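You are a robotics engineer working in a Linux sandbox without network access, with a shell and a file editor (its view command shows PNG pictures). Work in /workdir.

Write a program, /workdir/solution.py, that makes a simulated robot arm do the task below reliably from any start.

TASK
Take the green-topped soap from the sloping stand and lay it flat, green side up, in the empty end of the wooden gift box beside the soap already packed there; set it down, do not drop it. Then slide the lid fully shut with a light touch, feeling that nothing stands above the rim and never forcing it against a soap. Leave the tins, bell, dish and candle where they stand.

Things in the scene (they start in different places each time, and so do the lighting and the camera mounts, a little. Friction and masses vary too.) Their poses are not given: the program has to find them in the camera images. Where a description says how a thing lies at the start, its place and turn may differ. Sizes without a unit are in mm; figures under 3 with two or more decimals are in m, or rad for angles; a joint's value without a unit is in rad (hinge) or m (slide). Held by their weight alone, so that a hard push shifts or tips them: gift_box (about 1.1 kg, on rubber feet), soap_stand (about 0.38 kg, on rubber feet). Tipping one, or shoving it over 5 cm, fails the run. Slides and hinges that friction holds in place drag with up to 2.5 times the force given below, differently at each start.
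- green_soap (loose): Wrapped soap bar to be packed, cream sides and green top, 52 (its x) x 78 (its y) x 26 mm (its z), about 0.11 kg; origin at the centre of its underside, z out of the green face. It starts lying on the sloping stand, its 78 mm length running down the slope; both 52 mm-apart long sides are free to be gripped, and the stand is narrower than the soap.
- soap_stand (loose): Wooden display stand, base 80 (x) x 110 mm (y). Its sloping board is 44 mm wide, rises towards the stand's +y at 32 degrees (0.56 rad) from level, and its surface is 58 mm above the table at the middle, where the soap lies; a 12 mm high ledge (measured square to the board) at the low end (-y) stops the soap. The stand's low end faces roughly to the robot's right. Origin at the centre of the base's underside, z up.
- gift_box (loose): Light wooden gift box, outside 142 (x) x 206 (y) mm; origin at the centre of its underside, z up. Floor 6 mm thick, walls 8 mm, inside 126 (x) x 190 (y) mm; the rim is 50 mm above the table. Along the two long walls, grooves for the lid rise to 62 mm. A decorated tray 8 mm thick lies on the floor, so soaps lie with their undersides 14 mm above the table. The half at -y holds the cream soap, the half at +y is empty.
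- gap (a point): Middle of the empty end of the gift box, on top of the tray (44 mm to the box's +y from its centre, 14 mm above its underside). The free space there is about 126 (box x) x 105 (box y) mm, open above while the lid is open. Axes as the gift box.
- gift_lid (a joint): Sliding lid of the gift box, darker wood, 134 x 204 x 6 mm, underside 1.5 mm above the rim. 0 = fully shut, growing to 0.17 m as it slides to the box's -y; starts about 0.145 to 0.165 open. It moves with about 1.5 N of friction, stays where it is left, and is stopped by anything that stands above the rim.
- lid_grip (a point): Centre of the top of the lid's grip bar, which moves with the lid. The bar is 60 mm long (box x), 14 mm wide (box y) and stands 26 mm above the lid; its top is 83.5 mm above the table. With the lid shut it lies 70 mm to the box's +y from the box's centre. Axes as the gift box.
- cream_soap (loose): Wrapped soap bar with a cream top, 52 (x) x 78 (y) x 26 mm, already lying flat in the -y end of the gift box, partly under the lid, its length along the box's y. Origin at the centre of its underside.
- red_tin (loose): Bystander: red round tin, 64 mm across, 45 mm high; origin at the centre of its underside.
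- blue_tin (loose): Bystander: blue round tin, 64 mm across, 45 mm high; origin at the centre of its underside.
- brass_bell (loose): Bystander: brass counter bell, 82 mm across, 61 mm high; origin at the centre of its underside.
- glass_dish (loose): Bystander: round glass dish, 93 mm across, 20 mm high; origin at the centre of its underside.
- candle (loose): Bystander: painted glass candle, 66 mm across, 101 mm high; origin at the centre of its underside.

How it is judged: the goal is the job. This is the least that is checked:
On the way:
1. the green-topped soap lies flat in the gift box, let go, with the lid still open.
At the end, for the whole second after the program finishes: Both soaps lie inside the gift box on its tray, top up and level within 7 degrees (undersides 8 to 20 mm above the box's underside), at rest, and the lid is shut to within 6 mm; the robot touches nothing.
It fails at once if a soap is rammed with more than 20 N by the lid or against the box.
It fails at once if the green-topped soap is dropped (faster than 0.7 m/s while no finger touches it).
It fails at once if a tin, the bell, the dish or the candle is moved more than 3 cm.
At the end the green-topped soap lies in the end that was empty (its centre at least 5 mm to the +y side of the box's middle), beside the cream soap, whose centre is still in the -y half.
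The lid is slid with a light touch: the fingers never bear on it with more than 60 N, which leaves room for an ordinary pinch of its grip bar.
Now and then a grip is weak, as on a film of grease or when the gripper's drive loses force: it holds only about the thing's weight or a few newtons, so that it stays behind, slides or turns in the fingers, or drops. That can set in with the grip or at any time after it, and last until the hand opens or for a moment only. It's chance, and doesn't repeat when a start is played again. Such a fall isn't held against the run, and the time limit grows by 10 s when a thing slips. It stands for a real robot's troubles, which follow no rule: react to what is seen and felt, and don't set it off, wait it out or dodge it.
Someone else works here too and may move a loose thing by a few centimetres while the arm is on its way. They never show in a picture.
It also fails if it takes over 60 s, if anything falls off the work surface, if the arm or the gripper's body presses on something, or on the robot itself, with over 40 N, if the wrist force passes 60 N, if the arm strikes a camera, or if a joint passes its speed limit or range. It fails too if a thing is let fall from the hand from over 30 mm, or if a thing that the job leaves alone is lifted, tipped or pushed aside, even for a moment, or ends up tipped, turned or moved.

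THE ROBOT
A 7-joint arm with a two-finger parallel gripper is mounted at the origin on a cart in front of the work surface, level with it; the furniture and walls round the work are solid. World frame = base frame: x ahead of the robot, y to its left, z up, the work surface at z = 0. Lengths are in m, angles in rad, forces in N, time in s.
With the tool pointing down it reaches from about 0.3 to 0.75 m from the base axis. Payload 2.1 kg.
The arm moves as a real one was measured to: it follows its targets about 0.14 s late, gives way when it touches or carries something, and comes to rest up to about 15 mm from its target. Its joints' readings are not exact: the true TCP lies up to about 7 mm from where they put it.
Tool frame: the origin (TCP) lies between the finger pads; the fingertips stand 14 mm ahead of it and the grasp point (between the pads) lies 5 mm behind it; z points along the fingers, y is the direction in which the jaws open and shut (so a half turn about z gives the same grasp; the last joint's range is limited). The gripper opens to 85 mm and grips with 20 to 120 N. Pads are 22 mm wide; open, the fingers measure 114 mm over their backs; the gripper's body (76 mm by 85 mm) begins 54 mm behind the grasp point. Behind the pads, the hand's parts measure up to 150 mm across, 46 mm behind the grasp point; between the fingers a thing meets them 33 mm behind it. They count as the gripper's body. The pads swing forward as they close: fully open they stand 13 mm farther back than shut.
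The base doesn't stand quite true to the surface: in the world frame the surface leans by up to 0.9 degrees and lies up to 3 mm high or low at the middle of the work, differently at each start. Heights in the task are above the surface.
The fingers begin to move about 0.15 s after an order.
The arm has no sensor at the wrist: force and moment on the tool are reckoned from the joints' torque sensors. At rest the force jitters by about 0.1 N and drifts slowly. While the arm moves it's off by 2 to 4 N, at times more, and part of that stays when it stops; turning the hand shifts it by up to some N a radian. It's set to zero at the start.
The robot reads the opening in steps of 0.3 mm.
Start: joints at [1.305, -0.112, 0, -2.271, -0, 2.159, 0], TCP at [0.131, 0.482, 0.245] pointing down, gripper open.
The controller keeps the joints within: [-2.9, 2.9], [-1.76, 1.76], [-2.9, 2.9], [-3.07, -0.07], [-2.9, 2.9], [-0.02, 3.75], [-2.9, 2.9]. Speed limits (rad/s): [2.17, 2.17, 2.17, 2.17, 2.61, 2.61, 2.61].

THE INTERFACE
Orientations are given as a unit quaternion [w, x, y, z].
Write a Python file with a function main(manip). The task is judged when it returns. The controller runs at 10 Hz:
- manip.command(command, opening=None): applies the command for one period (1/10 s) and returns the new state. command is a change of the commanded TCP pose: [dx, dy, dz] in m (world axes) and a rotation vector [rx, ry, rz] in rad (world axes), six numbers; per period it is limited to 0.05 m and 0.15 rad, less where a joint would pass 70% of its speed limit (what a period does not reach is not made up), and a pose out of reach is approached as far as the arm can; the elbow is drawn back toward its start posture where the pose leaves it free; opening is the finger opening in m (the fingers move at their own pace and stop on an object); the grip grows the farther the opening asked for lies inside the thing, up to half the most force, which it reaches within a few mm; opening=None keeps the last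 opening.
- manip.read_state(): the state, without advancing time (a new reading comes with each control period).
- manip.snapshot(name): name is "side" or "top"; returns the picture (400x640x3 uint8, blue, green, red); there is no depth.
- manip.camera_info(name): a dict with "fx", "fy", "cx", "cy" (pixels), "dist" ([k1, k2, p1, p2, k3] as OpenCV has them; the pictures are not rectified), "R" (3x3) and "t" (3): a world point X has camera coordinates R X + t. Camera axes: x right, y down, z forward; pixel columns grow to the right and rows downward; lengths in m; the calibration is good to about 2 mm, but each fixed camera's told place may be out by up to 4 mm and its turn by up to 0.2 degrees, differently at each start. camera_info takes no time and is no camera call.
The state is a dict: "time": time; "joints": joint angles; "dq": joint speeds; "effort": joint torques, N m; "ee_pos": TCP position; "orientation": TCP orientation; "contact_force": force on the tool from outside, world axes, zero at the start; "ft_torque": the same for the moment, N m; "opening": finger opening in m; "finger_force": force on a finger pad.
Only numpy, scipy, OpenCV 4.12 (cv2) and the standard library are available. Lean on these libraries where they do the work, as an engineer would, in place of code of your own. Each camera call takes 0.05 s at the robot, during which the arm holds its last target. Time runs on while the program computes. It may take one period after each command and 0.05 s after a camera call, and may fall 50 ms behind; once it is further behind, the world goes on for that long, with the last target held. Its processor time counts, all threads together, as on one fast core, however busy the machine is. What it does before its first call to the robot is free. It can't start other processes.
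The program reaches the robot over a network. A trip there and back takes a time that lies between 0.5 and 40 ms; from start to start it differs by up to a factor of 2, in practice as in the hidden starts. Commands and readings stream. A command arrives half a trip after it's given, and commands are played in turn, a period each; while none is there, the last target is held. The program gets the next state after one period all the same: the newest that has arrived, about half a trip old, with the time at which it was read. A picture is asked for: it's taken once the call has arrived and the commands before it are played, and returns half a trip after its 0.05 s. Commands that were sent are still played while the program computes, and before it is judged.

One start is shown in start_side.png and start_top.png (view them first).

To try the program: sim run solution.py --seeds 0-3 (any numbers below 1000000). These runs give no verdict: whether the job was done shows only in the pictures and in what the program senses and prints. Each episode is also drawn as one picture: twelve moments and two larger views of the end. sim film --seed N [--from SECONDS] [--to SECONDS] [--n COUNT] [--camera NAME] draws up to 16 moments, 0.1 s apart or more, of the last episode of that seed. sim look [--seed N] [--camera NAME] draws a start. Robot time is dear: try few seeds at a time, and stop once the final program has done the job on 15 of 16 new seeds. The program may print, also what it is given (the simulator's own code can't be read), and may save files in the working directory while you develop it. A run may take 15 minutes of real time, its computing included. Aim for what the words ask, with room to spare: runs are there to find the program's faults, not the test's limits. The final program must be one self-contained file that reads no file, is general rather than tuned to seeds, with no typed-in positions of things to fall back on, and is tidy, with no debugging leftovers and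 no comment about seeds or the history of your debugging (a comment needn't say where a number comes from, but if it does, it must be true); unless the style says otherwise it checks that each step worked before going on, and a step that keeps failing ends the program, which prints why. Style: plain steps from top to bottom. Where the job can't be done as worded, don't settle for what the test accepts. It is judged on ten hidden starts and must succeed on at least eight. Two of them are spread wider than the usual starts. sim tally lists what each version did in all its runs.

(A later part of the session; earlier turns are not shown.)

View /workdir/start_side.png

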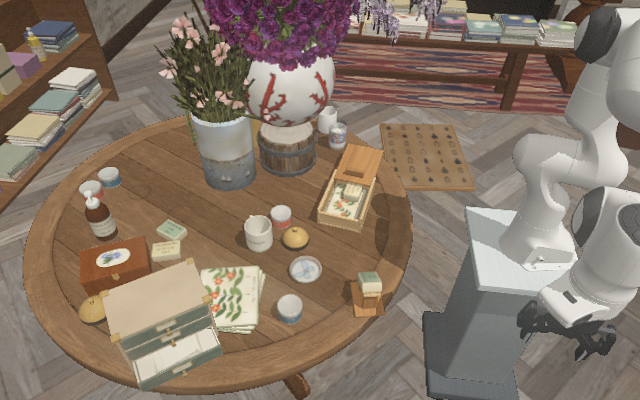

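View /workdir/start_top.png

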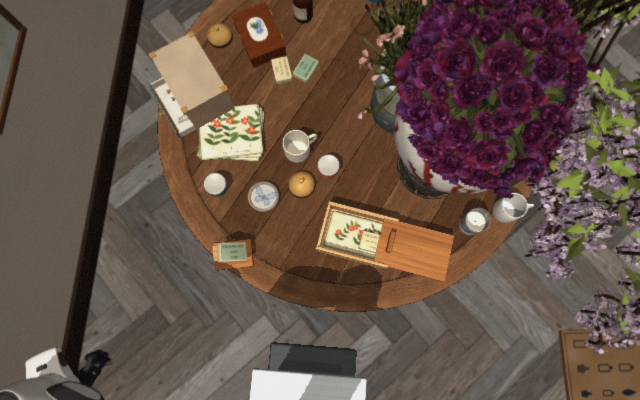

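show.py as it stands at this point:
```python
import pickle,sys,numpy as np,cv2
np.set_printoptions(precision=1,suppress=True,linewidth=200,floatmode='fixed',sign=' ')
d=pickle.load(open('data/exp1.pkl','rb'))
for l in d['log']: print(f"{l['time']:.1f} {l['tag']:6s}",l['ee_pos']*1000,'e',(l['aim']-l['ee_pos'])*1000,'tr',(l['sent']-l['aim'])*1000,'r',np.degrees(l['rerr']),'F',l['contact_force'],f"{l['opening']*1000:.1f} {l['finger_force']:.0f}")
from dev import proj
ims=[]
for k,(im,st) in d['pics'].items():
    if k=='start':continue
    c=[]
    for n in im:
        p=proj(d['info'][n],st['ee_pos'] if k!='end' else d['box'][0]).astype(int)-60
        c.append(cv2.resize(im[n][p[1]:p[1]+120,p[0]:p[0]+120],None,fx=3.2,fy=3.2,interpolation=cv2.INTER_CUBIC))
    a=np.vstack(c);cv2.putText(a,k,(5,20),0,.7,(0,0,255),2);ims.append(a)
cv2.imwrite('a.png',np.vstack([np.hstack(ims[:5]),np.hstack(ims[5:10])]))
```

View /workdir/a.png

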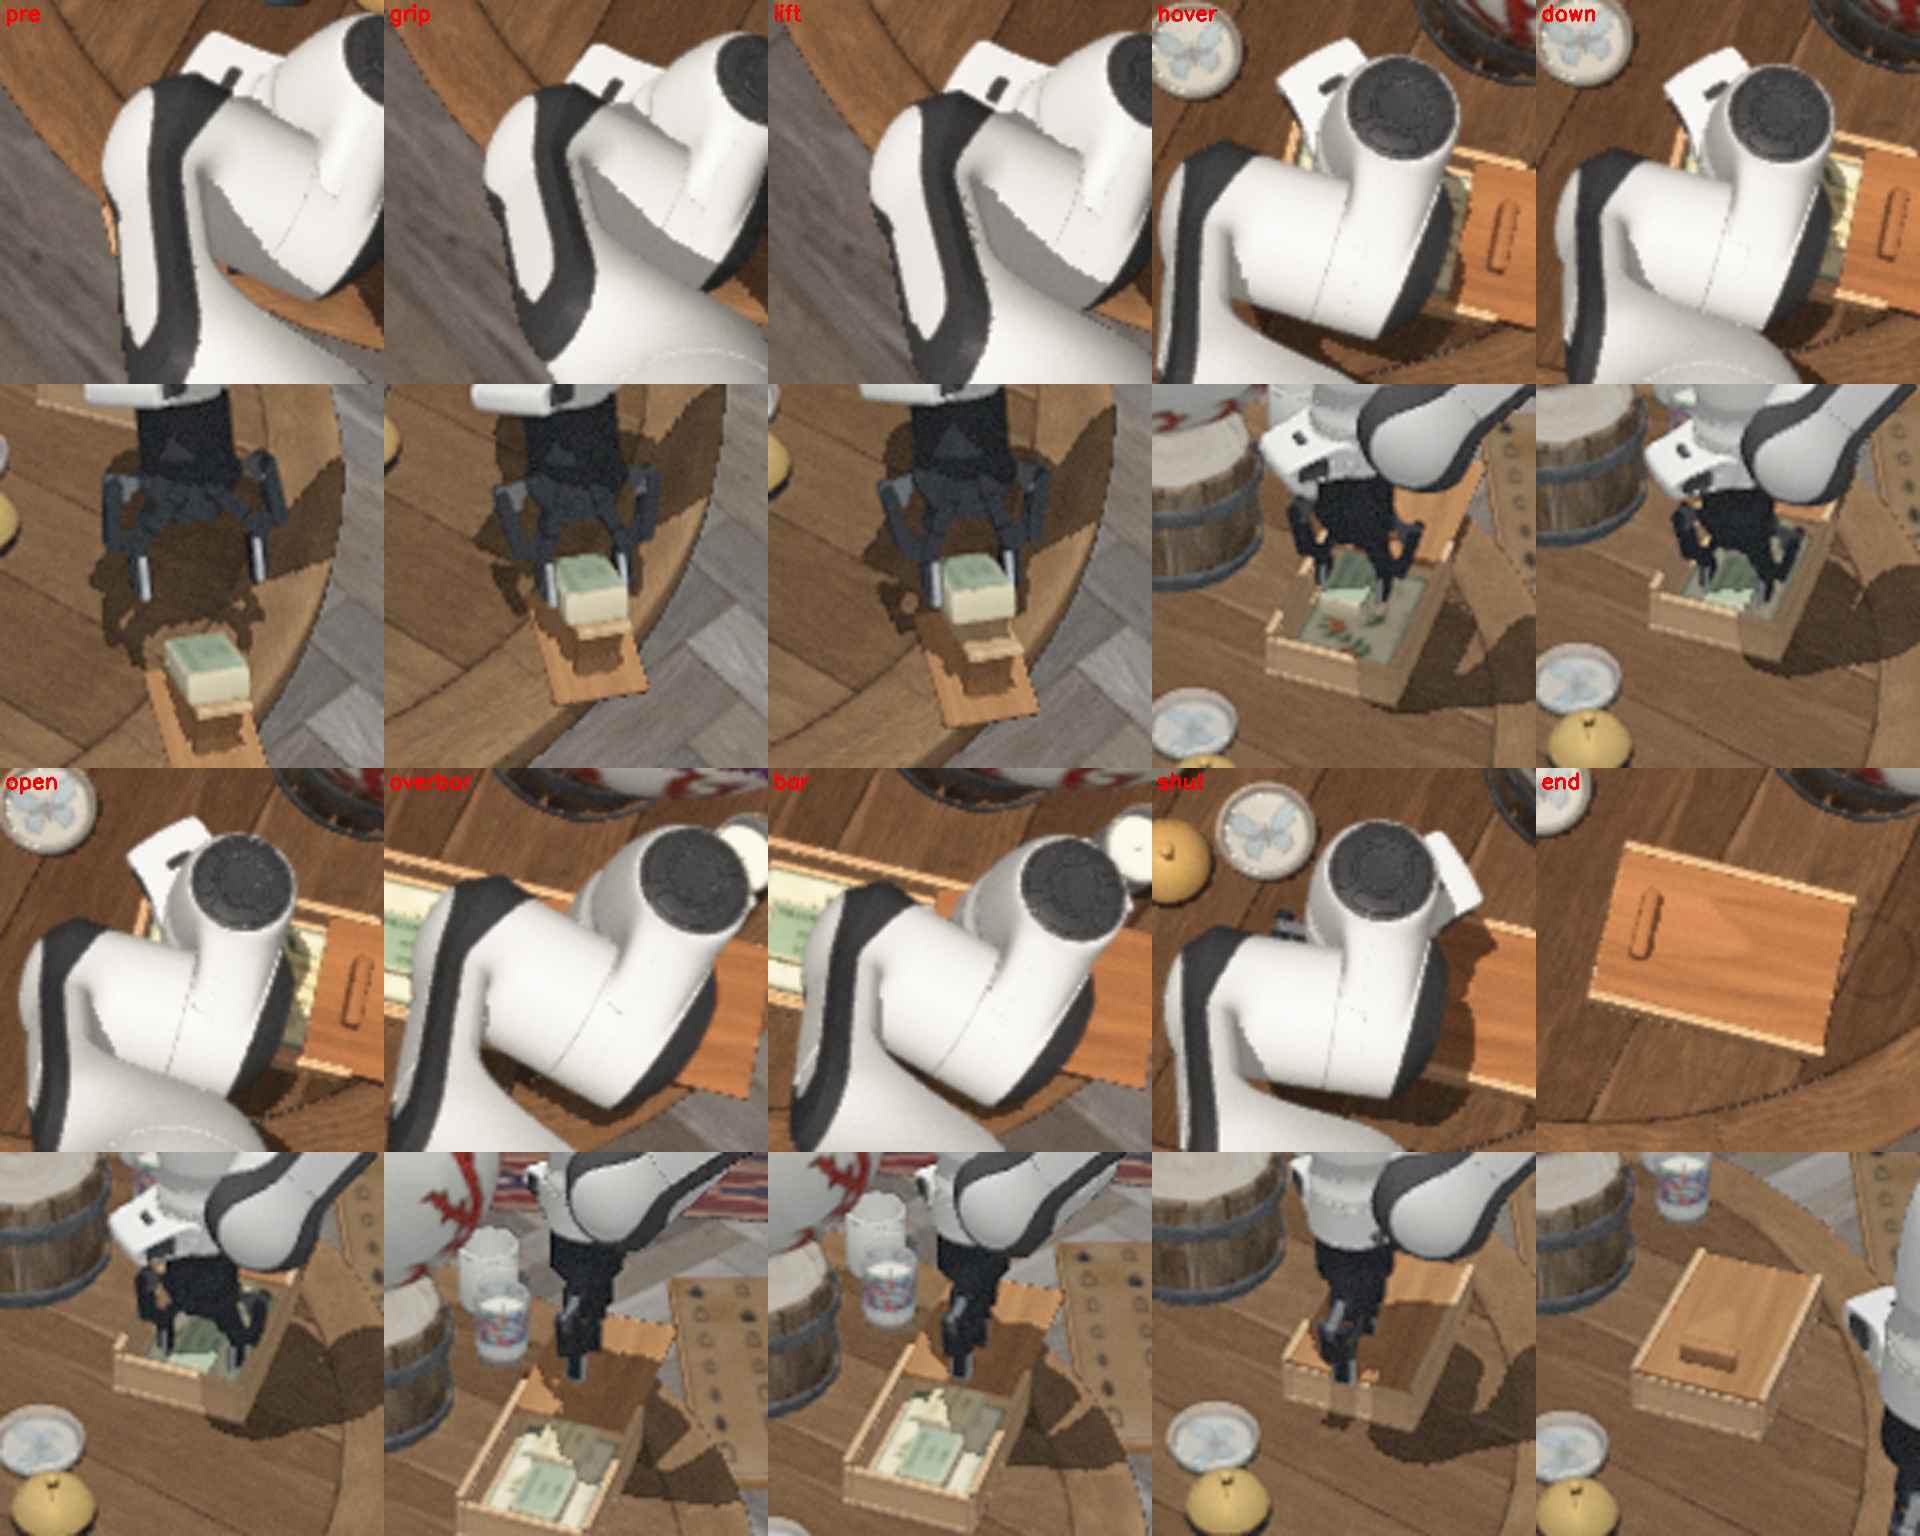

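```bash
cd /workdir; cat > t9.py <<'E'
exec(open('t7.py').read().split("print([")[0])
for i in (5,8,22,36,43):
    T,S,b=V[i]; d=D[i]
    P=grid(np.arange(.38,.72,.002),np.arange(.03,.36,.002),.08); a=cv2.blur(np.clip(T.sample(T.pale,P),-.05,.1),(20,28)); p=P.reshape(-1,3)[a.argmax()]
    q=grid(np.arange(-.008,.008,.002),np.arange(-.008,.008,.002),0)+p
    for v,n in((T,'top'),(S,'side')):
        G=b.world(grid(np.arange(-0.045, 0.045, 0.002), np.arange(0, 0.06, 0.002), TRAY_Z))
        print(i,n,np.median(v.sample(v.pale,q)),[np.percentile(v.sample(d[n][...,k],G),[30,50,80]) for k in range(3)],tray_tint(View(d[n],d[n+'_info'],np.zeros(3)),b))
d=pickle.load(open('data/exp1.pkl','rb')); box=Pose(*d['box']); f=Pose(*d['f'])
for k,(im,st) in d['pics'].items():
    T,S=[View(im[n],d['info'][n],*d['cal'][n]) for n in('top','side')]
    t=time.process_time(); b,s=fit_box(S,box,.048,.2); print(k,box.local(b.p)*1000,np.degrees(b.yaw-box.yaw).round(1),round(s,2),round(time.process_time()-t,2))
b,s=fit_box(T,box,.048,.2);print(box.local(b.p)*1000,s,lid_opening(T,b)); print(box.local(search_box(T).p))
dq=np.array([l['dq'] for l in d['log']]); print(abs(dq).max(0),[d['log'][i]['time'] for i in abs(dq).argmax(0)]); q=np.array([l['joints'] for l in d['log']]); print(q.min(0),q.max(0))
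pp=np.array([b.world((0,-.12,0))[:2] for _,_,b in V]); print(pp.min(0),pp.max(0)); dd=np.hypot(*(pp-[.76,-.28]).T); print(np.sort(dd)[:8],np.argsort(dd)[:8])
E
OMP_NUM_THREADS=1 python3 t9.py
```

```text
5 top 0.07153876 [array([187., 229., 236.]), array([228.7, 243. , 244. ]), array([240., 243., 244.])] 0.0
5 side 0.05698807 [array([181., 210., 221.]), array([219., 241., 246.]), array([234., 244., 246.])] 0.0006943953922018409
8 top 0.058870167 [array([188.7, 227. , 235. ]), array([230., 246., 247.]), array([242., 245., 246.])] 0.003979899920523167
8 side 0.026936803 [array([170., 197., 207.]), array([210., 232., 241.]), array([227., 237., 240.])] -0.005601143464446068
22 top 0.090474054 [array([196., 234., 241.]), array([235., 248., 248.]), array([245., 249., 249.])] -0.017644036561250687
22 side 0.053920157 [array([171., 198., 208.]), array([207., 229., 236.]), array([222., 233., 236.])] -0.002510244492441416
36 top 0.073136896 [array([175., 218., 227.]), array([223.7, 243. , 244. ]), array([238., 244., 245.])] -0.001610511913895607
36 side 0.063833505 [array([170., 198., 208.]), array([206., 229., 238.]), array([222., 234., 237.])] -0.0032988241873681545
43 top 0.0630576 [array([184., 222., 231.]), array([230., 246., 248.]), array([243., 247., 248.])] -3.535077121341601e-05
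43 side 0.09604345 [array([172., 201., 211.]), array([211., 235., 243.]), array([231., 245., 250.])] -0.03982328623533249
start [-0.02 -0.03  0.  ] 0.5 0.44 0.2
pre [0.43 0.38 0.  ] 0.8 0.23 0.15
grip [0.14 0.49 0.  ] 0.3 0.28 0.16
lift [0.99 0.09 0.  ] 0.1 0.26 0.16
hover [-0.59  0.1   0.  ] 0.5 0.25 0.15
down [4.73 0.13 0.  ] -3.9 0.23 0.16
open [ 0.54 -1.44  0.  ] 0.5 0.21 0.15
overbar [ 0.11 -0.1   0.  ] 0.4 0.43 0.15
bar [ 0.04 -0.49  0.  ] 0.5 0.42 0.15
shut [-1.5  18.44  0.  ] 0.3 0.19 0.16
end [-1.24 18.52  0.  ] -0.0 0.37 0.15
[-2.26 18.96  0.  ] 0.4911249279975891 0.0014999999999999996
[-0.    0.02  0.  ]
[0.51 0.65 0.84 0.51 0.96 0.59 1.84] [2.3167, 2.2167, 1.6167, 1.2167, 1.9167, 2.1167, 1.6167]
[-0.4  -0.22 -0.77 -2.59 -0.    2.16 -2.24] [ 1.31  0.47  0.27 -2.03  0.88  2.58  0.79]
[ 0.41 -0.32] [ 0.57 -0.06]
[0.2  0.2  0.21 0.22 0.22 0.22 0.23 0.23] [28 72 47 19 11 23 48 74]
```

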